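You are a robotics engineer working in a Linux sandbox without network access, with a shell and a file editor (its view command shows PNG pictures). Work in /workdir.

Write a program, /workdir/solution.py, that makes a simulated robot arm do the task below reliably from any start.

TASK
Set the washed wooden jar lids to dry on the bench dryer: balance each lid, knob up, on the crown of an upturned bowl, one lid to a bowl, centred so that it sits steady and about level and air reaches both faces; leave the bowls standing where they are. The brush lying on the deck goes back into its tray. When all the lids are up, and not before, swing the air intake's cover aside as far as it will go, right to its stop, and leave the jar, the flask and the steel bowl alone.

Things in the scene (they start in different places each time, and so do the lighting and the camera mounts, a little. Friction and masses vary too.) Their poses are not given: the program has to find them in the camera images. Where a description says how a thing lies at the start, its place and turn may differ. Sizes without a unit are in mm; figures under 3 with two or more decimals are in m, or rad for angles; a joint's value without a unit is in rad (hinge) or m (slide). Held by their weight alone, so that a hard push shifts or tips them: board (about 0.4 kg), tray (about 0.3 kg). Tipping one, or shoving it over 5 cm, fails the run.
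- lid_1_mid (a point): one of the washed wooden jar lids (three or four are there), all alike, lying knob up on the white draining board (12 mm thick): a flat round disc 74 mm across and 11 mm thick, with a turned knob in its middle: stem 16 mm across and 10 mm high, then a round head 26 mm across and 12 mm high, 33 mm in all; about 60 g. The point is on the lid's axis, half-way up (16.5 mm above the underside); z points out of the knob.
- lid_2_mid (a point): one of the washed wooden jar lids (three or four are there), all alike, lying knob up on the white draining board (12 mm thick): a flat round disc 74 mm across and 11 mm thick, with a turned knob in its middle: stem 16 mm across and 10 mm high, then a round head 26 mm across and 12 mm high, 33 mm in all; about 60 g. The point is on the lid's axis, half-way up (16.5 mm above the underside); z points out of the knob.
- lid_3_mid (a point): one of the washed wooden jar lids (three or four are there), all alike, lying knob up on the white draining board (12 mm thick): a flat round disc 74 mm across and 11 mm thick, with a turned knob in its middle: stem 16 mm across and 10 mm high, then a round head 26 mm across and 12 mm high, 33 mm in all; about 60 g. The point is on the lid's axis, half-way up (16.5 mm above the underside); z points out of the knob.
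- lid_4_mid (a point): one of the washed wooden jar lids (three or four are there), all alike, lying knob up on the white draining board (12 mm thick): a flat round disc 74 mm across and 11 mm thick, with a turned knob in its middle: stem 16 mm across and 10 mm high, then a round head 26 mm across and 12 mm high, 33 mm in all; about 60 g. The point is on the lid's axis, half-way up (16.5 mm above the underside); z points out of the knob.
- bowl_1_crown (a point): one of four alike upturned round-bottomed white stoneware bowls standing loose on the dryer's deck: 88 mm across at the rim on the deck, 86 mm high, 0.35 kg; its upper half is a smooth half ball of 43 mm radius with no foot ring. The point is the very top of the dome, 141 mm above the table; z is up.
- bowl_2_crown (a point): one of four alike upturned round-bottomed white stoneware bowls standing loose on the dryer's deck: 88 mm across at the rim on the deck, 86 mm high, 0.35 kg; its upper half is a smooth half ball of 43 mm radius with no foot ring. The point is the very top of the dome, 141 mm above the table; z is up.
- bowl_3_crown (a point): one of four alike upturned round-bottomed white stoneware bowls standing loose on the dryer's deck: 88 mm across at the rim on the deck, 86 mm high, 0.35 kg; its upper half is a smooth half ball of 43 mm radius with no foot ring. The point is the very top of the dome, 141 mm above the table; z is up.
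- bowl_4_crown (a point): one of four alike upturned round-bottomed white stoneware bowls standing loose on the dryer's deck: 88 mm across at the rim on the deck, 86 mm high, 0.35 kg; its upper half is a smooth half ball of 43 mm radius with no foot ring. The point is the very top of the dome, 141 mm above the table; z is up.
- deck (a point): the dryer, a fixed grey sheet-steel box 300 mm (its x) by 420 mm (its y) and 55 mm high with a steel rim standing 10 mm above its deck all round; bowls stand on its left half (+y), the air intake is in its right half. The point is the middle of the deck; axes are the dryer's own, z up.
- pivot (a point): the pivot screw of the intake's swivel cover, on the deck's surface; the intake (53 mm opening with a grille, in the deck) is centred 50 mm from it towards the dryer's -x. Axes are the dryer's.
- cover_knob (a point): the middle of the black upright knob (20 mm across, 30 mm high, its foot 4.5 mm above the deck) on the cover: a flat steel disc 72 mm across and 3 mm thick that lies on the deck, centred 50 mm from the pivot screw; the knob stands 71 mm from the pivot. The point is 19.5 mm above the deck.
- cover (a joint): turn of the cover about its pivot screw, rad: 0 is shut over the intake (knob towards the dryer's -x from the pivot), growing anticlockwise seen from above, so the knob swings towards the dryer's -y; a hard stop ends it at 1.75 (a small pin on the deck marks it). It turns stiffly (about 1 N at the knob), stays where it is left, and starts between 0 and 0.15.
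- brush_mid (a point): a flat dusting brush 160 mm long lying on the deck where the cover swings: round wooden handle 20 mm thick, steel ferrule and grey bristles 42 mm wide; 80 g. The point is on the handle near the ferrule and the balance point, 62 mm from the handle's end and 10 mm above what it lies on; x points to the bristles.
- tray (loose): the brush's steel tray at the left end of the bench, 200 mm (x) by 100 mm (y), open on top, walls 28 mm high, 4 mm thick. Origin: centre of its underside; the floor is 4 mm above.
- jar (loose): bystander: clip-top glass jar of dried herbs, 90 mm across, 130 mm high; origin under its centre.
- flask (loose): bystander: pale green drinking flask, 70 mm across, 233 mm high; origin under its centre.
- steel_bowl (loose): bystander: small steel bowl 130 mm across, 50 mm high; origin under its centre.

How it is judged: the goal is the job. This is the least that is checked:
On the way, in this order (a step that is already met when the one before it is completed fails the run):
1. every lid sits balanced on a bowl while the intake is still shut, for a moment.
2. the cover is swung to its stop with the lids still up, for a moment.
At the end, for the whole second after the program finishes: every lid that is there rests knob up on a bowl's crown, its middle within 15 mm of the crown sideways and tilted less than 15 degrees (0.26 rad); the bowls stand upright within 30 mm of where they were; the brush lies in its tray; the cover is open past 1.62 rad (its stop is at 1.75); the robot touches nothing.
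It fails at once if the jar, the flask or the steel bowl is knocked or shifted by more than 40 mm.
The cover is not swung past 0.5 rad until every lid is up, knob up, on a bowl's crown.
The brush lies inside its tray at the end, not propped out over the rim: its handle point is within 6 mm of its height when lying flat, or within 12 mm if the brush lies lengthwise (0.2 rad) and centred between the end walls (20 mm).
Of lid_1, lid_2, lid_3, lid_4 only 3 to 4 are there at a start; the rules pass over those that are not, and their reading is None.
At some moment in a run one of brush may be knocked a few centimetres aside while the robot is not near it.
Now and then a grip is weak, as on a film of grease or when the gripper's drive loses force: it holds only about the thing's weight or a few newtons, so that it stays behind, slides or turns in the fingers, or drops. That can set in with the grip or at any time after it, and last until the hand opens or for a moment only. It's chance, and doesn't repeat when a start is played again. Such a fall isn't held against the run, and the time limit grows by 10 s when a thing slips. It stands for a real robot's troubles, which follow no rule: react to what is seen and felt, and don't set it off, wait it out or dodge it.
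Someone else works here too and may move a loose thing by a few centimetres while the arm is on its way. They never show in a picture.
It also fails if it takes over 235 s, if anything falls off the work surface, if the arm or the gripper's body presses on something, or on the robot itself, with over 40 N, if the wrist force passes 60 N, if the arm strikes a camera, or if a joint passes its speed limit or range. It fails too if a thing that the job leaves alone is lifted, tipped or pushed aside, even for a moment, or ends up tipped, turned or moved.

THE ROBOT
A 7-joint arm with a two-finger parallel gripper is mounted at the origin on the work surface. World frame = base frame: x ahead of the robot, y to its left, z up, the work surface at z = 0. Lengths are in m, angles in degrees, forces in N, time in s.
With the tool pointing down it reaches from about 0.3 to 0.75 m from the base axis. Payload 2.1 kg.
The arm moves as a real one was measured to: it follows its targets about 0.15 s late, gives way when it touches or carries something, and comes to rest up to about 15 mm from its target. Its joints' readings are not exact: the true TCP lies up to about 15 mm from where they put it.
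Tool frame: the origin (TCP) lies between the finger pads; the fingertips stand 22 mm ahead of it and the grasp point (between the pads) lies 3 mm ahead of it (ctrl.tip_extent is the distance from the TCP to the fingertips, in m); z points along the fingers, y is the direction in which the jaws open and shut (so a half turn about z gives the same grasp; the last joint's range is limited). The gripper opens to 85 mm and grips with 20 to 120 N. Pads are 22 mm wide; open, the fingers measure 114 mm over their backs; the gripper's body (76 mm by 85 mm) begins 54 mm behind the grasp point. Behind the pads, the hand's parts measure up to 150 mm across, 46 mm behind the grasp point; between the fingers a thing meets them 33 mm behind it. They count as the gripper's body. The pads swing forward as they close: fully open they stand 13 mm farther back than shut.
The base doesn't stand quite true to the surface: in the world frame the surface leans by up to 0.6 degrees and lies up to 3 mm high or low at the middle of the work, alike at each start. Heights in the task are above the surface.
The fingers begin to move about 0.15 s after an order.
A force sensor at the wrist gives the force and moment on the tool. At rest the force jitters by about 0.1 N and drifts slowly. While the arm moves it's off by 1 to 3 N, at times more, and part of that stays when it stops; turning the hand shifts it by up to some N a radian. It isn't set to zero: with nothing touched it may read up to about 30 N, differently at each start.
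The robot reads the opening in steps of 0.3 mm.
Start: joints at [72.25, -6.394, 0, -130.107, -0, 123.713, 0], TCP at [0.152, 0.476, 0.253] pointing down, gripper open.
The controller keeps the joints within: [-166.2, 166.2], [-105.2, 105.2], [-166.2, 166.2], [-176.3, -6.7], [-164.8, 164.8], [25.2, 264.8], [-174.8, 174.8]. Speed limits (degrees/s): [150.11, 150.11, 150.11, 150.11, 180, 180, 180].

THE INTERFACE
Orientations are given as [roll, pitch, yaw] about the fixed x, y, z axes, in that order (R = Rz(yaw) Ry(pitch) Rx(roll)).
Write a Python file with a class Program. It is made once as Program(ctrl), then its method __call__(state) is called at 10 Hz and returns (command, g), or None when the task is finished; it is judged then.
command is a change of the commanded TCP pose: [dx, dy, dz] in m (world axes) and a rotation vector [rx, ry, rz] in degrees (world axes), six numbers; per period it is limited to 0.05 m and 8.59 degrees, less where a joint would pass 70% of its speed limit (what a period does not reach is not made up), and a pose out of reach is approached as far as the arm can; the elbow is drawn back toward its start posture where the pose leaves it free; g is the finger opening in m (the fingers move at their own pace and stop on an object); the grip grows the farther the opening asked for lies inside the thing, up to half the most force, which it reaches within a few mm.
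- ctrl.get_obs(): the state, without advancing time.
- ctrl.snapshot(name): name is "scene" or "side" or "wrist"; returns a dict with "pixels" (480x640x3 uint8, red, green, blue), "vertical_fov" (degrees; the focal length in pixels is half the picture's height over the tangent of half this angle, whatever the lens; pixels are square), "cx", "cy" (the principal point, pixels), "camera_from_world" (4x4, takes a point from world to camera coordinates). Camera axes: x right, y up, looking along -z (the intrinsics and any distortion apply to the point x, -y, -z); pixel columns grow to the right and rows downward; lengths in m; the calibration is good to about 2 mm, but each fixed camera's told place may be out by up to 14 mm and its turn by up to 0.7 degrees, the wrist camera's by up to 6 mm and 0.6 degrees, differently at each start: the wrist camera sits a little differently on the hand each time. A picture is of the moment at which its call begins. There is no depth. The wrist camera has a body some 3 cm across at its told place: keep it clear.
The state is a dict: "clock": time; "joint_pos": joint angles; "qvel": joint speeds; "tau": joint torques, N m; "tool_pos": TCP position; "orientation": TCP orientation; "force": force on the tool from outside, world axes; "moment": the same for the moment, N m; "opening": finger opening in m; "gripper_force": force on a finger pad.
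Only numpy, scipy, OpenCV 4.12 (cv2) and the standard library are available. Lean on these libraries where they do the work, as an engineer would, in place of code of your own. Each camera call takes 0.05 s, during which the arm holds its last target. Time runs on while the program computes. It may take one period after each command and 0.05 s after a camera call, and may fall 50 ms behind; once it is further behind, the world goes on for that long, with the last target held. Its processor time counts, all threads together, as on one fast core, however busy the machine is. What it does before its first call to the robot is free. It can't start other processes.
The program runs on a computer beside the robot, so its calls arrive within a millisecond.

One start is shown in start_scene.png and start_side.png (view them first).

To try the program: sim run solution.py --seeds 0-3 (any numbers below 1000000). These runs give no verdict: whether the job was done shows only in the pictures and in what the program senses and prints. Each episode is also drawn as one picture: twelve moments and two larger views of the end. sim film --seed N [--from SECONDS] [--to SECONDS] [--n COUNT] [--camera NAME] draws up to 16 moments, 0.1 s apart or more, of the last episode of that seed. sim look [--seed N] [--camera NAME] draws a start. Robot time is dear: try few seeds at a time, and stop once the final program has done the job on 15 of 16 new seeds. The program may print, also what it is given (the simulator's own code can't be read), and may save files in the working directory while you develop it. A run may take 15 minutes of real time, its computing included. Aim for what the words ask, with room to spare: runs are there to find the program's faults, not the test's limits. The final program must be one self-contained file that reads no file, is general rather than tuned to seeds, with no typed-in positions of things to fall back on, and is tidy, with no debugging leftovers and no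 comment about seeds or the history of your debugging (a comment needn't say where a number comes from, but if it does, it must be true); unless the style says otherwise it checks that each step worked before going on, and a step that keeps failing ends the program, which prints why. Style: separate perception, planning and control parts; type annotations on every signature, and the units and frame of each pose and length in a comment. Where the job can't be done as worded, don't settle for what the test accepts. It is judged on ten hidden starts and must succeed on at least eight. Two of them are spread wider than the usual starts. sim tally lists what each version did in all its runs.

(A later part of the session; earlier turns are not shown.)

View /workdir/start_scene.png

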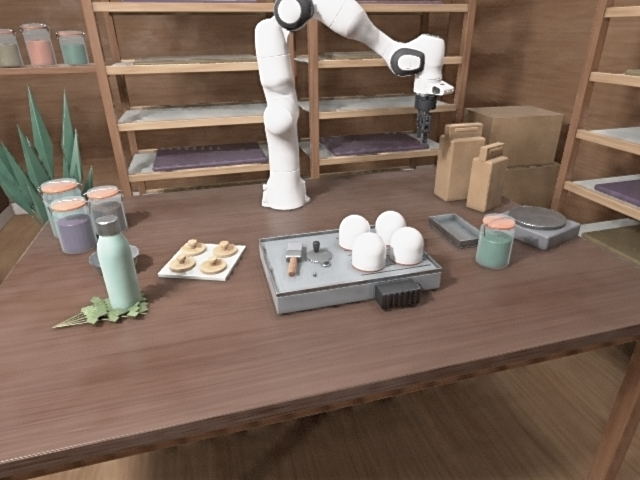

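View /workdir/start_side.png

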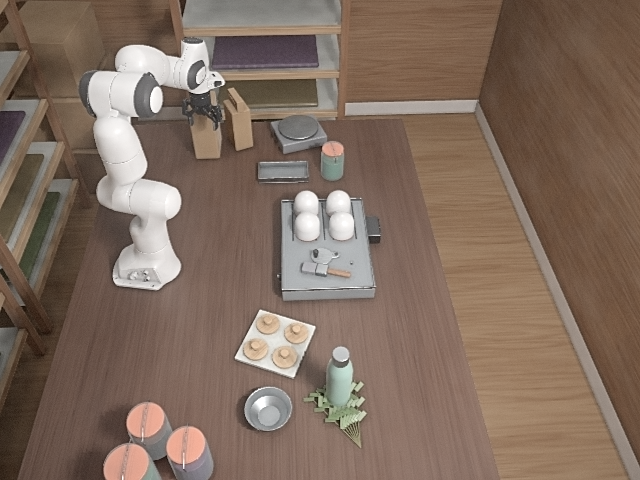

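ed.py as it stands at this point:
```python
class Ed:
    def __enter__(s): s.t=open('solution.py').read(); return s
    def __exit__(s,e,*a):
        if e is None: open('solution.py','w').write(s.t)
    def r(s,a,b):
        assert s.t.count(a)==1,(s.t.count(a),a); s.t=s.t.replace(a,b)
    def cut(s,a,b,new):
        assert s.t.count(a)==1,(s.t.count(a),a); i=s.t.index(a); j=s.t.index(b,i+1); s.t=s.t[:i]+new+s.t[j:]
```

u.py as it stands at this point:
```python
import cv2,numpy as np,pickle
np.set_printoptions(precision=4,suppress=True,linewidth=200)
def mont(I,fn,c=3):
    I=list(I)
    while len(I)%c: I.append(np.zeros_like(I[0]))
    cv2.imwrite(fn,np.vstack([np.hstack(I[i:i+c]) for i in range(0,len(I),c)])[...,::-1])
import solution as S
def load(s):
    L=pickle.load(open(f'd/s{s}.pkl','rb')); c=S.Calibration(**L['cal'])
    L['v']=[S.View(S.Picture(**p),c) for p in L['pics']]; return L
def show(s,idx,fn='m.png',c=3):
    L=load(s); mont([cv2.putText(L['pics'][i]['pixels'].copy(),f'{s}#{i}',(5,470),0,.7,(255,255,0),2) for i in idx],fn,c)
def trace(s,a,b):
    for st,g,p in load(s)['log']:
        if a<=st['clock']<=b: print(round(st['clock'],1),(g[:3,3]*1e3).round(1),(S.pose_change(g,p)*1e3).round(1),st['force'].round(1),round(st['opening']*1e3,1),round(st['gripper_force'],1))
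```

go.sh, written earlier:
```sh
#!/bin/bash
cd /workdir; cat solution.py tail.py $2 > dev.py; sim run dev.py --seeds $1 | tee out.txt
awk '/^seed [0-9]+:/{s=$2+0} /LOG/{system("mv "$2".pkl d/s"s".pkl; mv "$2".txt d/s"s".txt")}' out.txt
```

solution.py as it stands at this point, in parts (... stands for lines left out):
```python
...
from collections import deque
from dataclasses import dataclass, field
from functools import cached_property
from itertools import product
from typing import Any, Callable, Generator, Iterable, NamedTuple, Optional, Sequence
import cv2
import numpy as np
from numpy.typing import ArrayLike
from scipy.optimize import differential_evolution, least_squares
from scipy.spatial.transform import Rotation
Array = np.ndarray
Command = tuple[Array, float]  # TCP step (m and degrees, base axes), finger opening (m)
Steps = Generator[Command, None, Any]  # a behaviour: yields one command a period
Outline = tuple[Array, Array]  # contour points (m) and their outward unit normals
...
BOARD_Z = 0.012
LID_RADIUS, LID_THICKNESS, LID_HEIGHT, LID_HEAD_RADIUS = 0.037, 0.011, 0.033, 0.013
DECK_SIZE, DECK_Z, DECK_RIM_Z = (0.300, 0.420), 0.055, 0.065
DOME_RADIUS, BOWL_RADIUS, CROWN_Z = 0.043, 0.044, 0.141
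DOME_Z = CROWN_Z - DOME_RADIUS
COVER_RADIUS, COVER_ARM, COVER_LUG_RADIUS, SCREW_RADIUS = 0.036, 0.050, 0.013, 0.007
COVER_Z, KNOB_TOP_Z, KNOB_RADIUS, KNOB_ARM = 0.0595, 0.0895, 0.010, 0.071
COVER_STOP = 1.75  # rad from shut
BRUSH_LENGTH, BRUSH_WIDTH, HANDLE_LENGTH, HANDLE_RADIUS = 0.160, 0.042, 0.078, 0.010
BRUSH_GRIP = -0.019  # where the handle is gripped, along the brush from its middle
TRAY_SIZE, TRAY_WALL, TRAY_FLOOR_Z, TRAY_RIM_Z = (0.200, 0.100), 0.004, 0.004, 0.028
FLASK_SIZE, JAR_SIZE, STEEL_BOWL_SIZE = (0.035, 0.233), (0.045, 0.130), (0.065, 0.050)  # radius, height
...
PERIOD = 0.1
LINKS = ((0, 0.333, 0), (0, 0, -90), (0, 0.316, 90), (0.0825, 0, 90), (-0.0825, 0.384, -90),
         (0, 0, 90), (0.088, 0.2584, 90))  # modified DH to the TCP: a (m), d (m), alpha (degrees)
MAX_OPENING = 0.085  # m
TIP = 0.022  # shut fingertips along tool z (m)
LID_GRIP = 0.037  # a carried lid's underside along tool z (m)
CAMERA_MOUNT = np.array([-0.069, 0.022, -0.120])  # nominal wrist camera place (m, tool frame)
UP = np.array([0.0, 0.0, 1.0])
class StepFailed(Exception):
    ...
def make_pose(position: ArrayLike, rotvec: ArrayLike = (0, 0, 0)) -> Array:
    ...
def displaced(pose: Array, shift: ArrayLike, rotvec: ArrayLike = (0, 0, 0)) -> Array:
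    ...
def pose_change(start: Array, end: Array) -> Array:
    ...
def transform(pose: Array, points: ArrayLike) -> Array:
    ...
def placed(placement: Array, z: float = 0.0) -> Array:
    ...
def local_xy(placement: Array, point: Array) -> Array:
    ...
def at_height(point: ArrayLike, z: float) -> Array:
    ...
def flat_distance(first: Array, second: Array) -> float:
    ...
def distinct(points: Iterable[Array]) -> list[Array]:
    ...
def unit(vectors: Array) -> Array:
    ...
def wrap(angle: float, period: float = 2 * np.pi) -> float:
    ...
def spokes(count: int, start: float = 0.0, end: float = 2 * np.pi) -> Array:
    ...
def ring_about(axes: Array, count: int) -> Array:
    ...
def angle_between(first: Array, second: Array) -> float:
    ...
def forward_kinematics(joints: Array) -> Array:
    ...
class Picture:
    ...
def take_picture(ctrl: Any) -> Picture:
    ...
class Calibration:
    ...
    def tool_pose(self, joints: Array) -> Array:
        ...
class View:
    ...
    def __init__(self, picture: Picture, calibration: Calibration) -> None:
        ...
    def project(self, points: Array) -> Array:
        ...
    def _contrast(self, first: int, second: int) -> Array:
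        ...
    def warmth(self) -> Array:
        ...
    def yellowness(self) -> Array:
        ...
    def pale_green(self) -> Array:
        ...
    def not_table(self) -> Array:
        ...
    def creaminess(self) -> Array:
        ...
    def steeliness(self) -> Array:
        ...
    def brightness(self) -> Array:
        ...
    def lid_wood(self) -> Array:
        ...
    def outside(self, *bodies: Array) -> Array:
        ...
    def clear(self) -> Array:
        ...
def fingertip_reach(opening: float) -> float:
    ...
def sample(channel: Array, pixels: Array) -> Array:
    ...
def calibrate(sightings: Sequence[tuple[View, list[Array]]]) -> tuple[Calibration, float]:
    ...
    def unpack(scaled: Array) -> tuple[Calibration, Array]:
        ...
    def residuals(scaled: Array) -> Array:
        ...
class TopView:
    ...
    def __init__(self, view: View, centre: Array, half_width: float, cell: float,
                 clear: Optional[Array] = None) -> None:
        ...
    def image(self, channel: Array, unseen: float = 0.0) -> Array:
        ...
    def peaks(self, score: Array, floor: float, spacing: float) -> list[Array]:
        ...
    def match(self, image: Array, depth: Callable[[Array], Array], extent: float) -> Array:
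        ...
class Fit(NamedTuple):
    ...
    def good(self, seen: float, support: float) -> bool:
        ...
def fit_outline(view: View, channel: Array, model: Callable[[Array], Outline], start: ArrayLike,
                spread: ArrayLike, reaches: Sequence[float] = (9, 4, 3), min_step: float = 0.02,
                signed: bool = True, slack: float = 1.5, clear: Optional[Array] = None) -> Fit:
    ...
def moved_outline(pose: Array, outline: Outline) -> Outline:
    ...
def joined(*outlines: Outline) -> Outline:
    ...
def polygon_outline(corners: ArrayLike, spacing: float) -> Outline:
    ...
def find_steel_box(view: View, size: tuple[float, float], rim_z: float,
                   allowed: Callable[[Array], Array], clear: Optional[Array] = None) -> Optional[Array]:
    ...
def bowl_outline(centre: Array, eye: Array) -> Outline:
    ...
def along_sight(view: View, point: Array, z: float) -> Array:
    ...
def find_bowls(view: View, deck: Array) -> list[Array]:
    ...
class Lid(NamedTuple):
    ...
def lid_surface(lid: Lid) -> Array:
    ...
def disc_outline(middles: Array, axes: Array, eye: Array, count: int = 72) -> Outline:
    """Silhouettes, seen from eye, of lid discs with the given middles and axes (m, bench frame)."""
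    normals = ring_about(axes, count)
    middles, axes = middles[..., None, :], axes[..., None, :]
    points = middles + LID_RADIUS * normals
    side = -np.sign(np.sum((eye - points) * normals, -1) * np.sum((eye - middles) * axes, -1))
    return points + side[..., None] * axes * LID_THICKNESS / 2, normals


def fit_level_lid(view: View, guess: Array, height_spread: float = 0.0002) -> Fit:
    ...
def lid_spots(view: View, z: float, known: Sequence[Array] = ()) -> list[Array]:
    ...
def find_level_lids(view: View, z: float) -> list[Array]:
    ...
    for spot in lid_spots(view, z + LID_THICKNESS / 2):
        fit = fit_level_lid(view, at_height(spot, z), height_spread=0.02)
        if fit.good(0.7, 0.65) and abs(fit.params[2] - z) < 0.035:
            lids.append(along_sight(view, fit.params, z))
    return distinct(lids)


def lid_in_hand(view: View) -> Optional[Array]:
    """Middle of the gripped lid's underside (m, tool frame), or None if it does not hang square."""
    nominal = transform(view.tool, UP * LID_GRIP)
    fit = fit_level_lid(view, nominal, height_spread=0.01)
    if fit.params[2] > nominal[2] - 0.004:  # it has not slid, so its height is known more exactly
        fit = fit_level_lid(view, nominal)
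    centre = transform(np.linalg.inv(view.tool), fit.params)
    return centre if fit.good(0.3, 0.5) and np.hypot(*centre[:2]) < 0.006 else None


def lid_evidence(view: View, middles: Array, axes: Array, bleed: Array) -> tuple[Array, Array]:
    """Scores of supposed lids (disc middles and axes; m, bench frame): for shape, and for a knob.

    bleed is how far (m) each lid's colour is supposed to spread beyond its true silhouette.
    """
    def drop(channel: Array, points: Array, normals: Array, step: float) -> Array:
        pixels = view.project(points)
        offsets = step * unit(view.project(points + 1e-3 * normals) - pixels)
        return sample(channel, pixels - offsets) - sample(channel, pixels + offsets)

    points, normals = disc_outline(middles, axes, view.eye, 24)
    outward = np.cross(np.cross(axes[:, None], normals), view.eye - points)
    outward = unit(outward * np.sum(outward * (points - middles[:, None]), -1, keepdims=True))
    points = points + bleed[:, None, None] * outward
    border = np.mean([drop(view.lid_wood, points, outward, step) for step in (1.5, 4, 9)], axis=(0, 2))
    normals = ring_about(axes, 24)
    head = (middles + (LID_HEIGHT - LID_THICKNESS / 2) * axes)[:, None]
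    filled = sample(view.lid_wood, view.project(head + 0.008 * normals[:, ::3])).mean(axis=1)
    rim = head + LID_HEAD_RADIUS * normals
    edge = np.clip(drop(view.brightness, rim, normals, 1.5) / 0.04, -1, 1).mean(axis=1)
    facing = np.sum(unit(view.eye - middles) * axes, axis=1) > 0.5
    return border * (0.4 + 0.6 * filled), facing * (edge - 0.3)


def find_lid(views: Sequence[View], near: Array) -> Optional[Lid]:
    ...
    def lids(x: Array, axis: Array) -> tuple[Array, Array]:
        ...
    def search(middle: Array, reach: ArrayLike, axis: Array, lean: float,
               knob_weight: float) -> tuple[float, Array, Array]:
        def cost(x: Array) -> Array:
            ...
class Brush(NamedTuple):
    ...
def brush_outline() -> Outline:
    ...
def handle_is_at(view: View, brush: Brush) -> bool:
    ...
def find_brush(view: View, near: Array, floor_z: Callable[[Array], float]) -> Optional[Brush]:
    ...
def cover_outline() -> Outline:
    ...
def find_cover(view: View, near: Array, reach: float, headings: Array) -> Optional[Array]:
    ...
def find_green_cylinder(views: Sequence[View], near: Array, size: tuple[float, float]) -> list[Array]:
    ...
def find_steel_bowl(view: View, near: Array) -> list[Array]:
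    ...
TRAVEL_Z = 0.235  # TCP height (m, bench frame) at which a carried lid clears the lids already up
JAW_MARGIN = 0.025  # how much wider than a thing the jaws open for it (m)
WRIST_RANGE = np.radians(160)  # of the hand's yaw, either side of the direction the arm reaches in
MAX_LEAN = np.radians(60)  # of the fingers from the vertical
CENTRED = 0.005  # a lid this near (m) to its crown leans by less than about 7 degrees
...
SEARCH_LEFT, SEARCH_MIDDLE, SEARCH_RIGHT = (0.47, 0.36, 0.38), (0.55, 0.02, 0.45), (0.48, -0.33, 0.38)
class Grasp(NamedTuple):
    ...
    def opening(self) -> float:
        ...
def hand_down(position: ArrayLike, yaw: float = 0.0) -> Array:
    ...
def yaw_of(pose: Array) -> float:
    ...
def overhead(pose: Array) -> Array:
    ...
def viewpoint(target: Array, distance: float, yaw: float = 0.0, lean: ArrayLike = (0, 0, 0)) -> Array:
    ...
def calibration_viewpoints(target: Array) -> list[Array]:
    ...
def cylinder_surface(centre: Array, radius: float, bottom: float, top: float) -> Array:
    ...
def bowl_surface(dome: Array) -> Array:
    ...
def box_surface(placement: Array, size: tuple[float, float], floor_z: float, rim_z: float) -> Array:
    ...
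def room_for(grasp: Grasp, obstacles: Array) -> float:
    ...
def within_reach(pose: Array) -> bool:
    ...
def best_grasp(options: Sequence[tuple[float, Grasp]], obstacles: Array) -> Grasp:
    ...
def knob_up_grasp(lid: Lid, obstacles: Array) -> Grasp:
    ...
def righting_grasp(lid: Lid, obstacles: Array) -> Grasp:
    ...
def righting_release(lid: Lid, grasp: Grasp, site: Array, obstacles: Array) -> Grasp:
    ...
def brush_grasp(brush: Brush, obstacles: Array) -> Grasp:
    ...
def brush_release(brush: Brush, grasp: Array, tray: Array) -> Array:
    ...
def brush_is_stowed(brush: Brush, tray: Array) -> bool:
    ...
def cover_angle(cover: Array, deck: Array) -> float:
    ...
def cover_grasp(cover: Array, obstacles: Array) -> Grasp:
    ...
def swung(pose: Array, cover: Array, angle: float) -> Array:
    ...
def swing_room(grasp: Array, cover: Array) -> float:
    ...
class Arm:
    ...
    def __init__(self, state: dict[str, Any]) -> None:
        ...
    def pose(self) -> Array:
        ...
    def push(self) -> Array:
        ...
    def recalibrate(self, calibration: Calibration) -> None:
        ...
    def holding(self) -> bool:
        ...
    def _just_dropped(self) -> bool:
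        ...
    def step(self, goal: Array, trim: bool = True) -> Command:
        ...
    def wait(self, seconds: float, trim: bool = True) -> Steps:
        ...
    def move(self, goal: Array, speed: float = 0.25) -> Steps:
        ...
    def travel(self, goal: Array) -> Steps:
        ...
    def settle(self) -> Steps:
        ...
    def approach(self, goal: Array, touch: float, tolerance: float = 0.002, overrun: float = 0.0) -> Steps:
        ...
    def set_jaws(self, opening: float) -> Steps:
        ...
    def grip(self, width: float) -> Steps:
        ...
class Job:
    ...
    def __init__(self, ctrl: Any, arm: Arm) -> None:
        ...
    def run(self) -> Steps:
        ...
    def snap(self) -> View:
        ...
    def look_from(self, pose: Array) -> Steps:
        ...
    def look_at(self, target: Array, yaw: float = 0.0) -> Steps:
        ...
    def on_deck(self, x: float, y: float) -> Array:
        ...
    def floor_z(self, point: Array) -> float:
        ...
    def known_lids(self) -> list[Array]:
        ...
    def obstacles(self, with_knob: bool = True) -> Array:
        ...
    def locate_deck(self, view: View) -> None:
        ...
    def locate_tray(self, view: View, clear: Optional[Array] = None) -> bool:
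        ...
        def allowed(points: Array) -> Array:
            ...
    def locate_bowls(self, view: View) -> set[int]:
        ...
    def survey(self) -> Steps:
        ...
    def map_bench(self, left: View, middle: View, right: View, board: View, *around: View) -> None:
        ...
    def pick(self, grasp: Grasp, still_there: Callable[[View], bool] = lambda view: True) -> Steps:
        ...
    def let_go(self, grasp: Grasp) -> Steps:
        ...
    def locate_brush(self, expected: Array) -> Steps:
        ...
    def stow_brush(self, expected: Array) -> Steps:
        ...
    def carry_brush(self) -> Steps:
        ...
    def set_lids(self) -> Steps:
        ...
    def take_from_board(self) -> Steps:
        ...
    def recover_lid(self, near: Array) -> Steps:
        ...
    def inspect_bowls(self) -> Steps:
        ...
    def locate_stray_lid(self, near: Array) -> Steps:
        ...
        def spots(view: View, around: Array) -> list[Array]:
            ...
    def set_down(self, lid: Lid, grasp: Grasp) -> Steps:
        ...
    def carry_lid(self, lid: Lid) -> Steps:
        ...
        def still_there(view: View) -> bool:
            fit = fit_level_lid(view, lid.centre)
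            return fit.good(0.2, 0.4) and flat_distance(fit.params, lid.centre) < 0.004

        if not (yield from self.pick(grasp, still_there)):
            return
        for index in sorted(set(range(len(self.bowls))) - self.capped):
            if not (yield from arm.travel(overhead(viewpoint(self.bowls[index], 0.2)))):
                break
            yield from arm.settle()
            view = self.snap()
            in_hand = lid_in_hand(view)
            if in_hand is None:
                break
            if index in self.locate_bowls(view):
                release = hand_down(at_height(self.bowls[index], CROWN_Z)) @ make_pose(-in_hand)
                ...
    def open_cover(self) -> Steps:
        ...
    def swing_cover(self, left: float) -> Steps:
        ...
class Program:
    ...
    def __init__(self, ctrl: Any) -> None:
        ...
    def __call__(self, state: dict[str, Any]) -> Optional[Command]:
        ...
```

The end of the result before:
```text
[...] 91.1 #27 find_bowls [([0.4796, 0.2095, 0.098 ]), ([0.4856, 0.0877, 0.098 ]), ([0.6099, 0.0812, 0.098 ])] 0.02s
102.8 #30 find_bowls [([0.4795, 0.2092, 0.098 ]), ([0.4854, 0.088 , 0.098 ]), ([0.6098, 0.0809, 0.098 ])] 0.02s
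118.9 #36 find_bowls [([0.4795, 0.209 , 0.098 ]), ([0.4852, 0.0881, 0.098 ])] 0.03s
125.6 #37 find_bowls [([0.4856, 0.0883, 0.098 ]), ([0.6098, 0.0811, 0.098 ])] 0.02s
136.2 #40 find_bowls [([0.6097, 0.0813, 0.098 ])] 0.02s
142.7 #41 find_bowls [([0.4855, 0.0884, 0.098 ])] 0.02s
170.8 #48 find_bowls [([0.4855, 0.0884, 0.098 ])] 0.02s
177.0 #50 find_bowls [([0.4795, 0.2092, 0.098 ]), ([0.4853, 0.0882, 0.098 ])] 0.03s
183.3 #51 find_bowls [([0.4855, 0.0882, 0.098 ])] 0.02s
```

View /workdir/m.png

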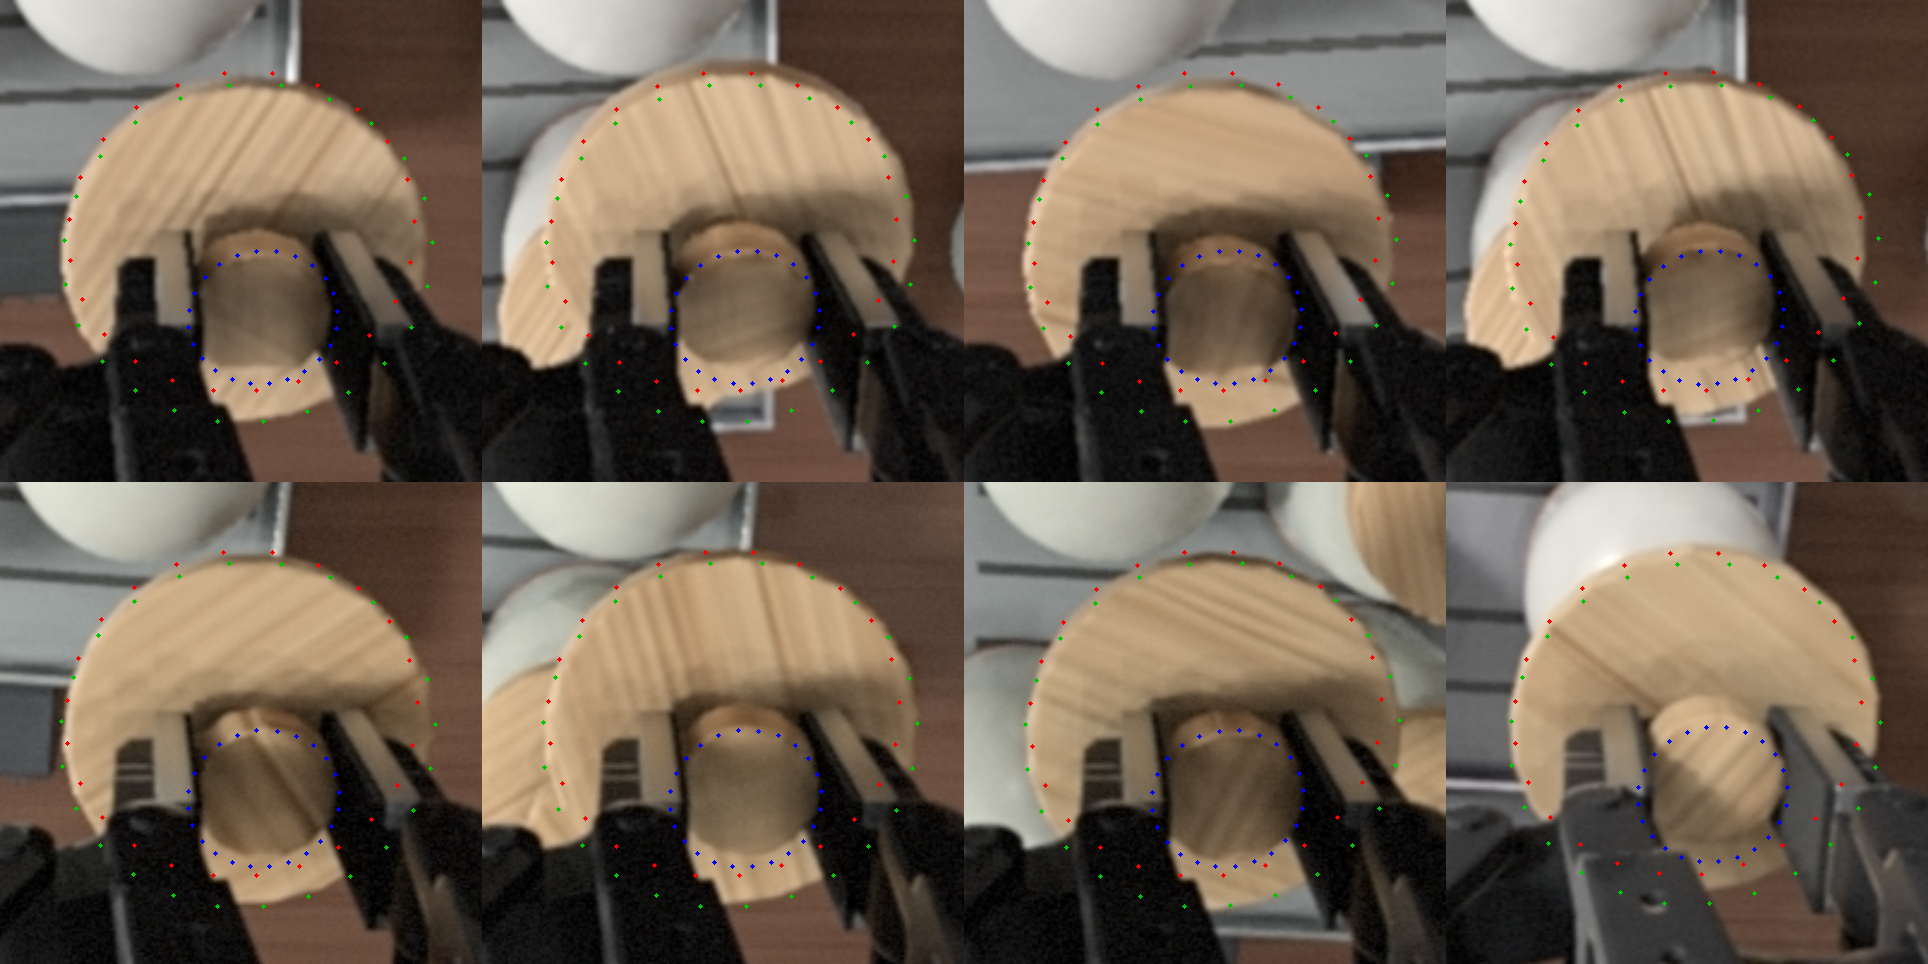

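```bash
cd /workdir; python3 - <<'E'
from ed import Ed
with Ed() as e:
    e.cut("def lid_in_hand","def lid_evidence",'''def lid_in_hand(view: View) -> Optional[Array]:
    """Pose (m, tool frame) of the gripped lid's underside, z out of it; None if it hangs too far off.

    A weak grip lets the lid slide along the fingers and pitch about the jaw axis. The pitch shows
    in the disc's far edge, which is seen through the gap between the fingers.
    """
    def underside(params: Array) -> Array:
        return make_pose(params[:3], [0, params[3], 0])

    def outline(params: Array) -> Outline:
        pose = view.tool @ underside(params)
        return disc_outline(transform(pose, -UP * LID_THICKNESS / 2), -pose[:3, 2], view.eye, 120)

    gap = [(x, y, LID_GRIP - LID_THICKNESS) for x in (0.02, 0.056) for y in (-0.014, -0.004)]
    clear = np.maximum(view.clear, 1 - view.outside(transform(view.tool, gap)))
    slid, seated = (fit_outline(view, view.yellowness, outline, [0, 0, LID_GRIP, 0],
                                [0.01, 0.003, slide, 0.15], (14, 8, 4), min_step=0.005, clear=clear)
                    for slide in (0.01, 0.0002))
    fit = slid if slid.params[2] > LID_GRIP + 0.004 else seated
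    usable = fit.good(0.3, 0.5) and np.hypot(*fit.params[:2]) < 0.009 and abs(fit.params[3]) < 0.3
    return underside(fit.params) if usable else None


''')
    e.r("@ make_pose(-in_hand)","@ np.linalg.inv(in_hand)")
E
python3 -c "
from u import *
I=[]
for s in ['1a',2,3,4,5,'F7','F8']:
  L=load(s)
  for i,v in enumerate(L['v']):
    if not .022<v.picture.opening<.027: continue
    T=S.lid_in_hand(v)
    if T is None: print(s,i,None);continue
    print(s,i,(T[:3,3]*1e3).round(1),round(np.degrees(T[0,2]),1),v.picture.opening)
    if s in('F7','F8',5):
      g=S.transform(v.tool,S.UP*.037);c=v.project(g)-100;W=v.tool@T
      z=cv2.resize(cv2.getRectSubPix(v.picture.pixels,(201,201),tuple(c+100)),None,fx=2.4,fy=2.4);P=S.lid_surface(S.Lid(W[:3,3],-W[:3,2]))
      for k,p in enumerate(v.project(np.vstack([P[:48],P[-24:]]))): cv2.circle(z,tuple(((p-c+.5)*2.4).astype(int)),2,[(255,0,0),(0,200,0),(0,0,255)][k//24],-1)
      I.append(z)
mont(I[1:],'m.png',4)"
```

View /workdir/m.png

```text
1a 15 [ 0.2 -0.5 37. ] -3.3 0.023391
1a 19 [ 0.7 -0.5 37.1] -0.7 0.023391
1a 23 None
1a 29 None
2 15 [ 0.1 -1.3 37. ] -2.0 0.023391
2 19 [-0.5 -1.4 37. ] -1.5 0.023391
3 15 [-1.5 -0.9 37. ] -4.4 0.023391
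3 19 [ 0.1 -1.2 36.9] -1.8 0.023391
3 23 [-0.4 -1.2 37. ] 0.3 0.02373
3 27 [-0.2 -1.1 37. ] 1.8 0.02373
4 15 [-0.4 -1.4 37. ] -3.3 0.023391
4 19 [ 0.1 -1.6 37. ] -2.3 0.023391
4 23 [-1.  -1.3 37.1] -6.0 0.023391
4 27 [ 0.3 -1.4 37. ] -2.0 0.023391
5 17 [-1.7 -1.1 37. ] -3.2 0.025086
5 23 [-1.8 -1.  36.9] -3.6 0.023391
F7 21 [ 0.5 -1.8 37. ] -1.8 0.025086
F7 36 [-0.2 -1.9 37. ] 0.3 0.023391
F7 40 [ 0.5 -1.3 37. ] -2.8 0.02373
F8 26 [ 1.3 -0.2 36.9] -2.0 0.023391
F8 36 [-3.5 -0.1 37. ] -10.3 0.025425
F8 40 [ 2.3 -0.7 37. ] 0.8 0.023391
F8 50 [-0.3  0.2 37. ] -6.4 0.023391
```

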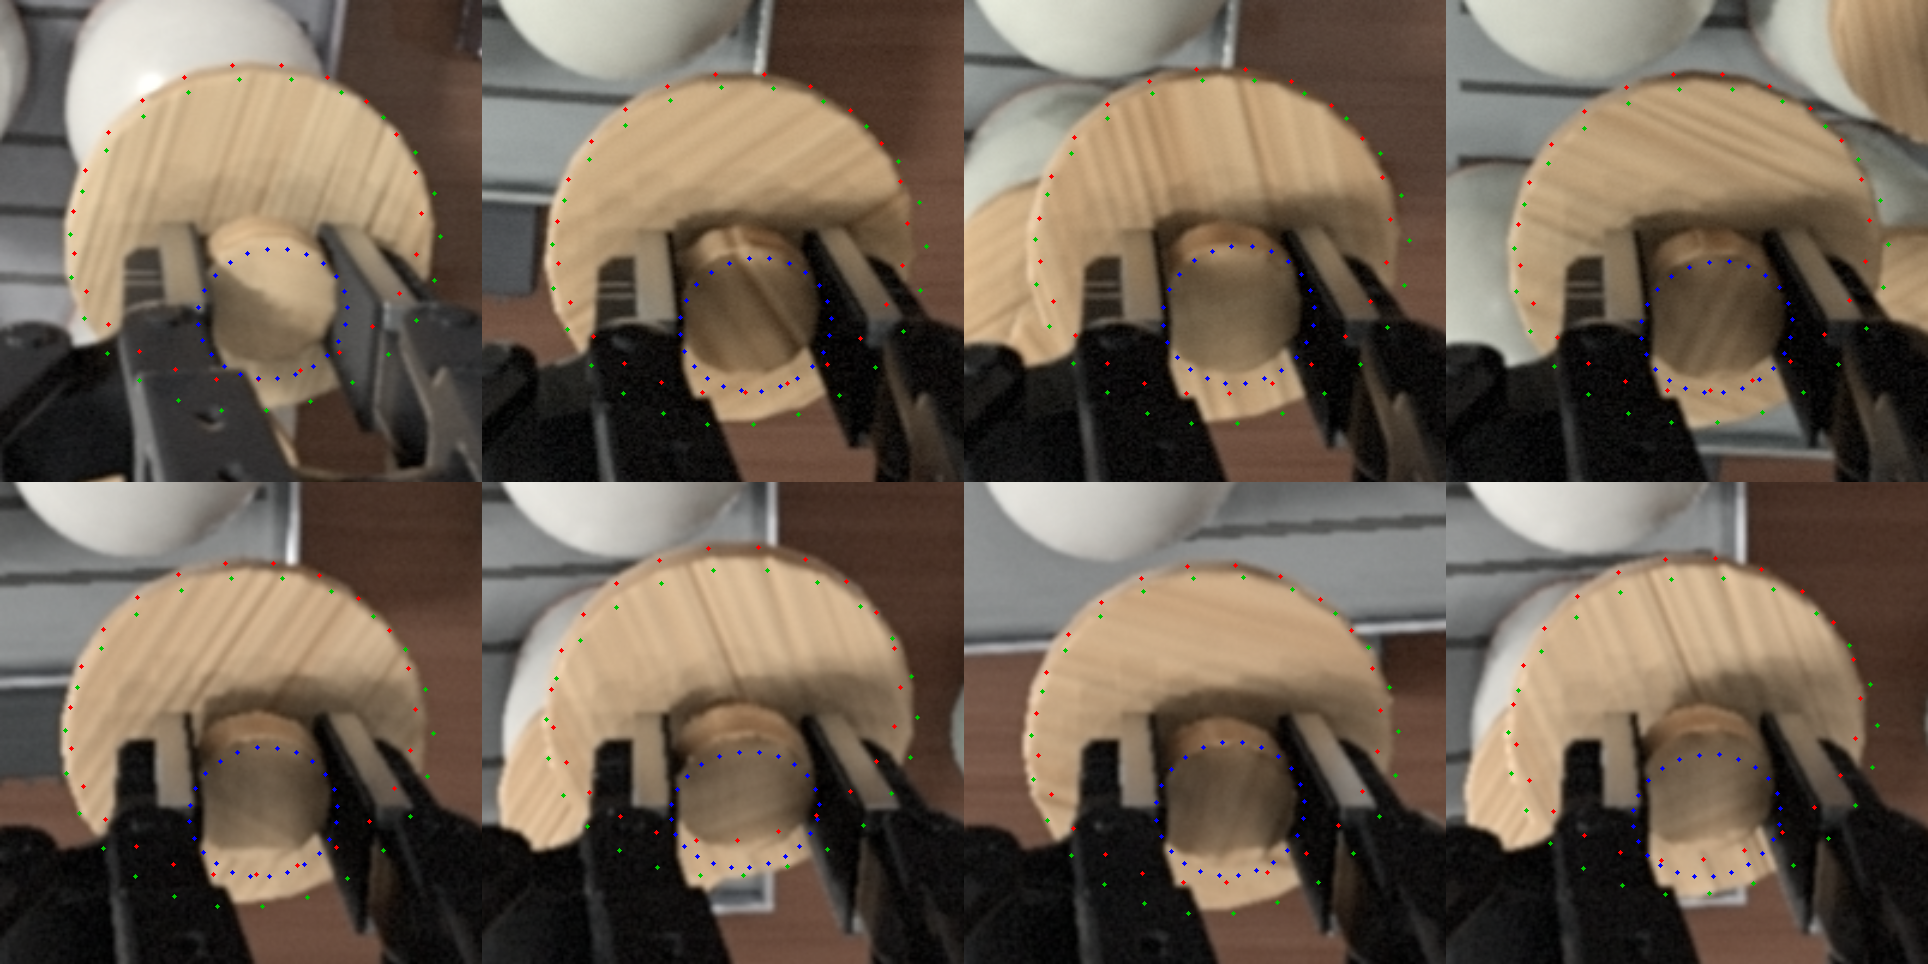

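```bash
cd /workdir; python3 - <<'E'
from ed import Ed
with Ed() as e:
    e.cut("    slid, seated = (","    usable = fit.good",'''
    def fitted(slid: bool, pitched: bool) -> Fit:
        spread = [0.01, 0.003, 0.01 if slid else 0.0002, 0.15 if pitched else 0.001]
        return fit_outline(view, view.yellowness, outline, [0, 0, LID_GRIP, 0], spread, (14, 8, 4),
                           min_step=0.005, clear=clear)

    # Small slides and pitches are within the noise; the lid is then taken to sit as it was gripped.
    fit = fitted(fitted(True, True).params[2] > LID_GRIP + 0.004, abs(fitted(False, True).params[3]) > 0.1)
''')
    e.r("points = middles + LID_RADIUS * normals","points = middles + (LID_RADIUS - 0.0004) * normals  # the silhouette shows slightly undersize")
E
python3 -c "
from u import *
for s in ['1a',2,3,4,5,'F7','F8']:
  L=load(s)
  for i,v in enumerate(L['v']):
    if not .022<v.picture.opening<.027: continue
    T=S.lid_in_hand(v)
    if T is not None: print(s,i,(T[:3,3]*1e3).round(1),round(np.degrees(T[0,2]),1))"
cat > t_flip.py <<'E'
# development only: let go of the first lid in mid-air with the hand leaning, so that it lands upside down
_cl=Job.carry_lid; _n=[0]
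def _carry(s,lid):
    _n[0]+=1
    if _n[0]>1:
        yield from _cl(s,lid); return
    g=knob_up_grasp(lid,s.obstacles())
    if (yield from s.pick(g)):
        yield from s.arm.travel(hand_down(at_height(s.on_deck(-.172,-.1),.235))); yield from s.arm.wait(.5); yield from s.arm.set_jaws(.05); yield from s.arm.wait(1)
Job.carry_lid=_carry
def _run(s):
    yield from s.survey(); yield from s.stow_brush(s.on_deck(0,-.1)); s.lid_count=len(s.waiting)
    yield from s.take_from_board()
    for i in range(3):
        yield from s.recover_lid(s.arm.pose[:3,3])
        if _n[0]>1: break
Job.run=_run
E
./go.sh 6,7 t_flip.py; for s in 6 7; do tail -n +42 d/s$s.txt | grep -v "find_bowls\|fit_level" | sed 's/  */ /g' | cut -c1-220; done
```

```text
1a 15 [ 0.1 -0.5 37. ] -0.0
1a 19 [ 0.3 -0.4 37. ] 0.0
2 15 [-0.1 -1.2 37. ] -0.0
2 19 [-0.7 -1.2 36.9] 0.0
3 15 [-1.4 -1.  37. ] -0.0
3 19 [-0.2 -1.2 36.9] -0.0
3 23 [-0.9 -1.1 36.9] 0.0
3 27 [-0.8 -0.8 37. ] 0.0
4 15 [-0.6 -1.5 37. ] -0.0
4 19 [-0.1 -1.4 37. ] -0.0
4 23 [-0.6 -1.2 37. ] -0.0
4 27 [ 0.1 -1.3 36.9] 0.0
5 17 [-1.9 -1.2 36.9] -0.0
5 23 [-1.9 -1.3 36.9] -0.0
F7 21 [ 0.4 -1.5 37. ] 0.0
F7 36 [-0.7 -1.8 36.9] 0.0
F7 40 [ 0.3 -1.2 37. ] -0.0
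F8 26 [ 1.1 -0.5 36.9] -0.0
F8 36 [-3.8 -0.  36.9] -9.3
F8 40 [ 1.7 -0.5 36.9] 0.0
F8 50 [ 0.   0.2 37. ] -0.0
seed 6: ran (60.48 s, 1.72 s of it while the program computed)
  peaks (forces smoothed over 0.04 s; joint_speed as a share of its limit): {'wrist_N': 3.79, 'joint_speed': 0.47}; upsets: ['brush knocked at 7.2 s']
  printed:
    Stopped: a lid has gone astray and is not to be seen.
    LOG d/r9019936398 cover 0.129
seed 7: ran (91.66 s, 4.21 s of it while the program computed)
  peaks (forces smoothed over 0.04 s; joint_speed as a share of its limit): {'wrist_N': 5.46, 'joint_speed': 0.61}; upsets: ['brush knocked at 11.4 s']
  printed:
    LOG d/r9043003134 cover 0.018
seed 6 drawn, picture: /workdir/pics/film_17_6.png
seed 7 drawn, picture: /workdir/pics/film_17_7.png
2 run
34.6 #13 stow_brush -> None | at [0.5972 0.4705 0.276 ] err [ 1.2 -1. -4. -4.8 5.8 22.4] open 0.0451
38.3 #14 find_level_lids [([ 0.5111, -0.2734, 0.012 ]), ([ 0.4183, -0.374 , 0.012 ]), ([ 0.5209, -0.3731, 0.012 ]), ([ 0.4185, -0.2758, 0.012 ])] 0.02s
42.7 #15 approach -> 0.0 | at [ 0.5121 -0.2735 0.0496] err [ 1. -0.1 0.6 1.5 -2. -0.5] open 0.0508
43.2 #15 grip -> True | at [ 0.5123 -0.2739 0.0491] err [ 1.2 -0.5 0.1 -0. -0.8 -1.5] open 0.0234
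43.2 #15 pick -> True | at [ 0.5123 -0.2739 0.0491] err [ 1.2 -0.5 0.1 -0. -0.8 -1.5] open 0.0234
47.7 #15 take_from_board -> None | at [ 0.3827 -0.0763 0.2353] err [-0.1 1. 0.3 5. -3.4 -4.3] open 0.0498
35.2 #13 stow_brush -> None | at [0.4416 0.4835 0.2779] err [-0.5 -0.2 -2.1 -5.9 0.2 0.3] open 0.0451
38.9 #14 find_level_lids [([ 0.4368, -0.3566, 0.012 ]), ([ 0.527 , -0.3724, 0.012 ]), ([ 0.4397, -0.2661, 0.012 ])] 0.02s
43.1 #15 approach -> 0.0 | at [ 0.4389 -0.2658 0.0496] err [-0.8 0.4 0.6 0.6 -1.1 6.7] open 0.0508
43.6 #15 grip -> True | at [ 0.4396 -0.2664 0.0489] err [-0.2 -0.2 -0.1 -0.9 -2.4 11.9] open 0.0237
43.6 #15 pick -> True | at [ 0.4396 -0.2664 0.0489] err [-0.2 -0.2 -0.1 -0.9 -2.4 11.9] open 0.0237
48.1 #15 take_from_board -> None | at [ 0.385 -0.0373 0.2355] err [-0.7 0.1 0.5 0.1 -1.7 0.3] open 0.0498
53.5 #19 find_lid Lid(centre=([ 0.2966, -0.0773, 0.0328]), axis=([ 0.002 , 0.675 , -0.7378])) 1.38s
53.5 #19 locate_stray_lid -> Lid(centre=([ 0.2966, -0.0773, 0.0328]), axis=([ 0.002 , 0.675 , -0.7378])) | at [0.3425 0.0161 0.2786] err [ 6.3 -3.9 -1.4 -23.3 -10. 28.4] open 0.0498
53.5 #19 righting_grasp Grasp(pose=([[ 0.002 , 0.9932, -0.1163, 0.2971], [ 0.675 , -0.0872, -0.7326, -0.0708], [-0.7378, -0.0771, -0.6706, 0.0313], [ 0. , 0. , 0. , 1. ]]), width=0.074) 0.05s
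60.7 #20 approach -> 0.0 | at [ 0.2982 -0.0702 0.0315] err [ 1.1 0.6 0.2 -1.7 0.5 -0.5] open 0.0851
61.1 #20 grip -> True | at [ 0.2979 -0.0711 0.0311] err [ 0.8 -0.2 -0.2 -2.6 -0.6 1.7] open 0.0715
61.1 #20 pick -> True | at [ 0.2979 -0.0711 0.0311] err [ 0.8 -0.2 -0.2 -2.6 -0.6 1.7] open 0.0715
61.1 #20 righting_release Grasp(pose=([[ 0.6124, 0.5 , 0.6124, 0.4741], [ 0.3536, -0.866 , 0.3536, -0.0907], [ 0.7071, 0. , -0.7071, 0.0897], [ 0. , 0. , 0. , 1. ]]), width=0.074) 0.01s
69.2 #20 approach -> -0.006000000000000005 | at [ 0.475 -0.0906 0.0859] err [ 0.9 0.1 2.2 2. -3.7 0.2] open 0.0715
70.2 #20 let_go -> None | at [ 0.4689 -0.1046 0.101 ] err [ 11.9 -4. -2.5 -13.6 -23.3 -5.5] open 0.0851
70.2 #20 set_down -> None | at [ 0.4689 -0.1046 0.101 ] err [ 11.9 -4. -2.5 -13.6 -23.3 -5.5] open 0.0851
70.2 #20 recover_lid -> None | at [ 0.4689 -0.1046 0.101 ] err [ 11.9 -4. -2.5 -13.6 -23.3 -5.5] open 0.0851
76.8 #24 find_lid Lid(centre=([ 0.4779, -0.0964, 0.0524]), axis=([ 0.0097, -0.0576, 0.9983])) 1.09s
76.8 #24 locate_stray_lid -> Lid(centre=([ 0.4779, -0.0964, 0.0524]), axis=([ 0.0097, -0.0576, 0.9983])) | at [ 0.5303 -0.0071 0.279 ] err [ 7.1 -2.9 -1. -4.7 3.3 30.1] open 0.0851
81.9 #25 approach -> 0.0 | at [ 0.479 -0.0969 0.0925] err [ 1.2 -0.5 0.5 0.3 2.2 1.3] open 0.0508
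82.4 #25 grip -> True | at [ 0.4788 -0.0969 0.0916] err [ 0.9 -0.5 -0.4 -0.3 -0.6 1.3] open 0.0234
82.4 #25 pick -> True | at [ 0.4788 -0.0969 0.0916] err [ 0.9 -0.5 -0.4 -0.3 -0.6 1.3] open 0.0234
85.5 #26 lid_in_hand [[ 1. 0. 0. -0.0004] [ 0. 1. 0. -0.0014] [-0. 0. 1. 0.0369] [ 0. 0. 0. 1. ]] 0.01s
89.3 #26 approach -> -0.0006792128734559033 | at [0.6225 0.2043 0.1772] err [ 1. 0.3 -0. 0.8 -2.4 -0.3] open 0.0234
90.4 #26 let_go -> None | at [0.6303 0.2069 0.1968] err [ 8.8 2.9 -8.4 6.5 -20. 0.5] open 0.0508
90.4 #26 carry_lid -> None | at [0.6303 0.2069 0.1968] err [ 8.8 2.9 -8.4 6.5 -20. 0.5] open 0.0508
90.4 #26 recover_lid -> None | at [0.6303 0.2069 0.1968] err [ 8.8 2.9 -8.4 6.5 -20. 0.5] open 0.0508
```

View /workdir/pics/film_17_6.png

```bash
cd /workdir; sed -n '/^# Planning/,$p' solution.py | sed -n '/^class Arm/,/^class Job/p'; awk 'length>110' solution.py | wc -l; wc -l solution.py
```

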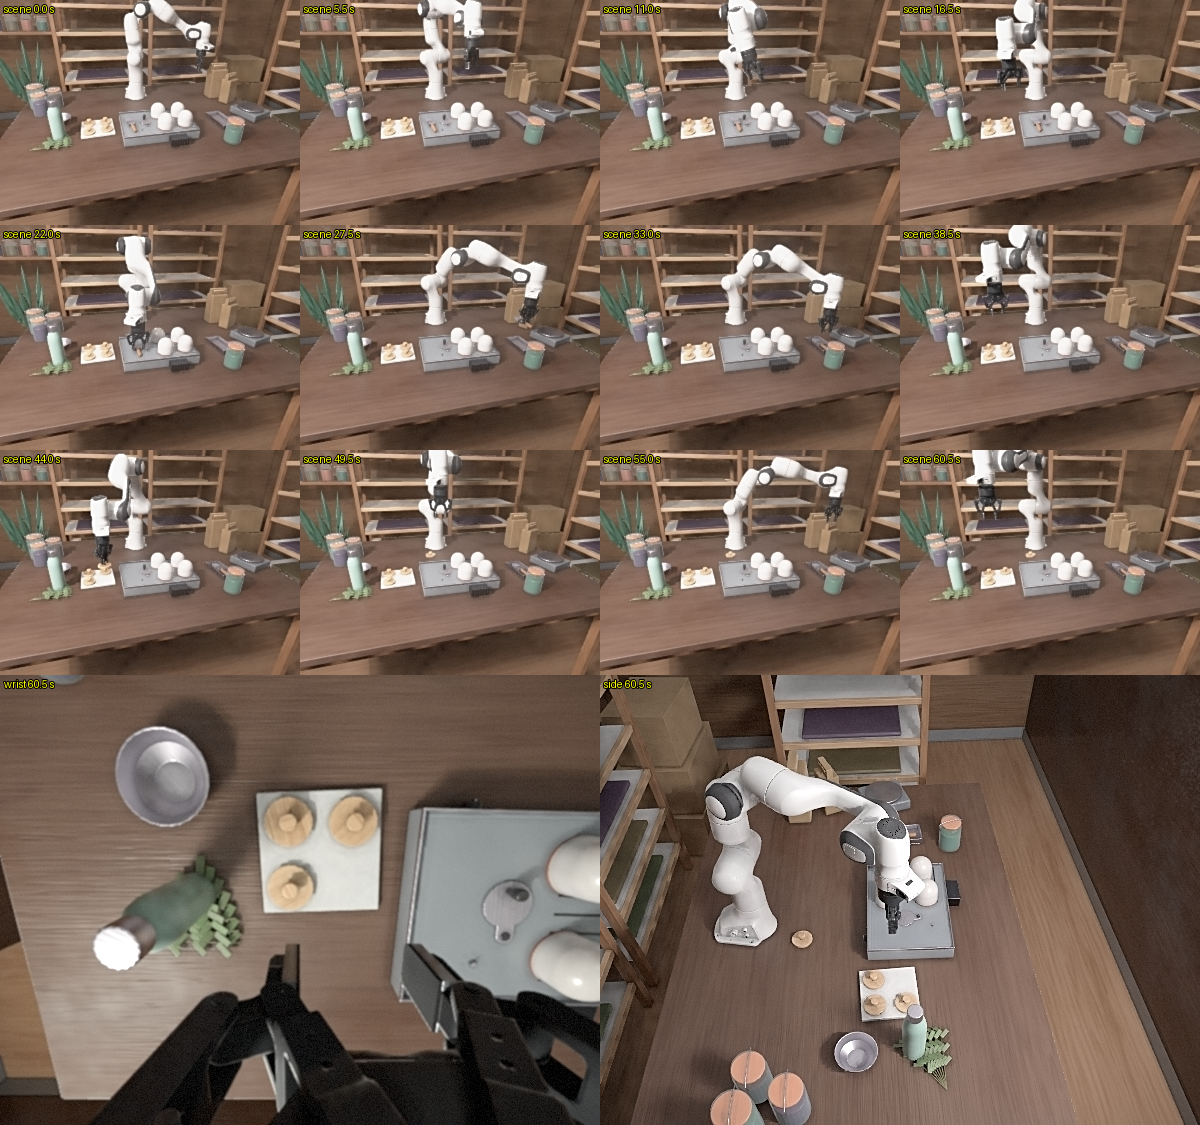

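```text
class Arm:
    """Moves the calibrated TCP along paths in the bench frame, trimming out sag and friction."""

    def __init__(self, state: dict[str, Any]) -> None:
        self.state = state
        self.calibration = Calibration()
        self.jaws = float(state["opening"])  # opening asked for (m)
        self.goal = self.pose  # TCP pose wanted now (m, bench frame)
        self._commanded = self.pose  # TCP pose that the robot has been sent to (m, base frame)
        self._goals = deque([self.goal] * 3, maxlen=3)  # the arm lags these by 1.5 periods
        self._load: Optional[float] = None  # width (m) of the gripped thing
        self._trim = np.zeros(6)  # integral action (m and rad, bench axes)
        self._forces = deque([state["force"]], maxlen=20)  # recent wrist forces (N, base axes)

    @property
    def pose(self) -> Array:
        """Measured TCP pose (m, bench frame)."""
        return self.calibration.tool_pose(np.radians(self.state["joint_pos"]))

    @property
    def push(self) -> Array:
        """Force (N, base axes) that has lately come onto the tool; free of the sensor's bias."""
        return self.state["force"] - np.median(self._forces, axis=0)

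    def recalibrate(self, calibration: Calibration) -> None:
        """Adopt a calibration without moving."""
        before = self.pose
        self.calibration = calibration
        self.goal = self.pose @ np.linalg.inv(before) @ self.goal
        self._goals.extend([self.goal] * 3)

    @property
    def holding(self) -> bool:
        """Whether the thing last gripped is still between the pads."""
        return self._load is not None and -0.007 < self.state["opening"] - self._load < 0.006

    def _just_dropped(self) -> bool:
        """True once, when the gripped thing has left the fingers."""
        if self._load is None or self.holding:
            return False
        self._load = None
        return True

    def step(self, goal: Array, trim: bool = True) -> Command:
        """The command that heads for a TCP pose (m, bench frame); trim only out of contact."""
        pose = self.pose
        if trim:
            lag = (pose_change(pose, self._goals[0]) + pose_change(pose, self._goals[1])) / 2
            pace = pose_change(self._goals[0], goal)
            if np.linalg.norm(pace[:3]) < 0.02 and np.linalg.norm(pace[3:]) < 0.06:
                self._trim += np.r_[0.3 * np.clip(lag[:3], -0.005, 0.005),
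                                    0.3 * np.clip(lag[3:], -0.02, 0.02)]
                limit = np.repeat([0.025, 0.06], 3)
                self._trim = np.clip(self._trim, -limit, limit)
        offset = self._trim + pose_change(pose, forward_kinematics(np.radians(self.state["joint_pos"])))
        target = displaced(goal, offset[:3], offset[3:])
        change = pose_change(self._commanded, target)
        self.goal, self._commanded = goal, target
        self._goals.append(goal)
        self._forces.append(self.state["force"])
        return np.r_[change[:3], np.degrees(change[3:])], self.jaws

    def wait(self, seconds: float, trim: bool = True) -> Steps:
        for _ in range(round(seconds / PERIOD)):
            yield self.step(self.goal, trim)

    def move(self, goal: Array, speed: float = 0.25) -> Steps:
        """Go straight to a TCP pose (m, bench frame) at a mean speed (m/s); False if blocked or the load fell."""
        start, change = self.goal, pose_change(self.goal, goal)
        length, turn = np.linalg.norm(change[:3]), np.linalg.norm(change[3:])
        count = int(max(length / speed, turn / 0.8, 2.6 * np.sqrt(length)) / PERIOD) + 1
        for phase in np.arange(1, count + 1) / count:
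            if self._just_dropped():
                return False
            part = change * phase ** 2 * (3 - 2 * phase)
            yield self.step(displaced(start, part[:3], part[3:]))
            if self.push @ unit(change[:3]) < -12:
                yield self.step(displaced(self.pose, -0.005 * unit(change[:3])), trim=False)
                yield from self.wait(0.3, trim=False)
                return False
        return True

    def travel(self, goal: Array) -> Steps:
        """Rise to travel height, then cross to a TCP pose (m, bench frame); False if cut short."""
        if self.goal[2, 3] < TRAVEL_Z - 0.01 and not (yield from self.move(overhead(self.goal))):
            return False
        return (yield from self.move(goal))

    def settle(self) -> Steps:
        """Let the arm catch up; if it stays far off, start afresh from where it is and return False."""
        yield from self.wait(0.3)
        for _ in range(8):
            yield self.step(self.goal)
            error = pose_change(self.pose, self.goal)
            if np.linalg.norm(error[:3]) < 0.015 and np.linalg.norm(error[3:]) < 0.08:
                return True
        self.goal, self._trim = self.pose, np.zeros(6)
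        self._goals.extend([self.goal] * 3)
        self._commanded = forward_kinematics(np.radians(self.state["joint_pos"]))
        return False

    def approach(self, goal: Array, touch: float, tolerance: float = 0.002, overrun: float = 0.0) -> Steps:
        """Close in on a TCP pose (m, bench frame), ever slower, until a force of touch (N) is felt.

        The last millimetres wait for the sideways error to be within tolerance (m), and the hand
        may overrun (m) the goal. Returns how far short of the goal (m) the hand stopped.
        """
        start, change = self.goal, pose_change(self.goal, goal)
        length, direction = np.linalg.norm(change[:3]), unit(change[:3])
        done, speed, patience = 0.0, 0.0, 10
        while done < length + overrun and not self._just_dropped():
            speed = min(speed + 0.025, np.clip(1.5 * (length - done), 0.009, 0.05))
            aside = np.linalg.norm(np.cross(pose_change(self.pose, goal)[:3], direction))
            if 0 < length - done < 0.004 and aside > tolerance and patience > 0:
                speed, patience = 0.003, patience - 1
            done = min(done + speed * PERIOD, length + overrun)
            yield self.step(displaced(start, direction * done, change[3:] * min(1, 2 * done / length)))
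            if -self.push @ direction > touch + 60 * speed:
                ahead = pose_change(self.pose, self.goal)[:3] @ direction
                yield self.step(displaced(self.goal, -ahead * direction), trim=False)
                break
        return float(pose_change(self.goal, goal)[:3] @ direction)

    def set_jaws(self, opening: float) -> Steps:
        """Ask for a finger opening (m) and wait until the fingers stand still."""
        self.jaws, self._load = opening, None
        yield from self.wait(0.3, trim=False)
        for _ in range(15):
            before = self.state["opening"]
            yield self.step(self.goal, trim=False)
            if abs(self.state["opening"] - before) < 0.0004:
                return

    def grip(self, width: float) -> Steps:
        """Close on a thing of the given width (m); True if it is between the pads."""
        yield from self.set_jaws(max(width - 0.012, 0.0))
        self._load = width
        return self.holding


# ======================================================================================
# The job: each step looks, acts, and checks the result
# ======================================================================================

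class Job:
3
1470 solution.py
```

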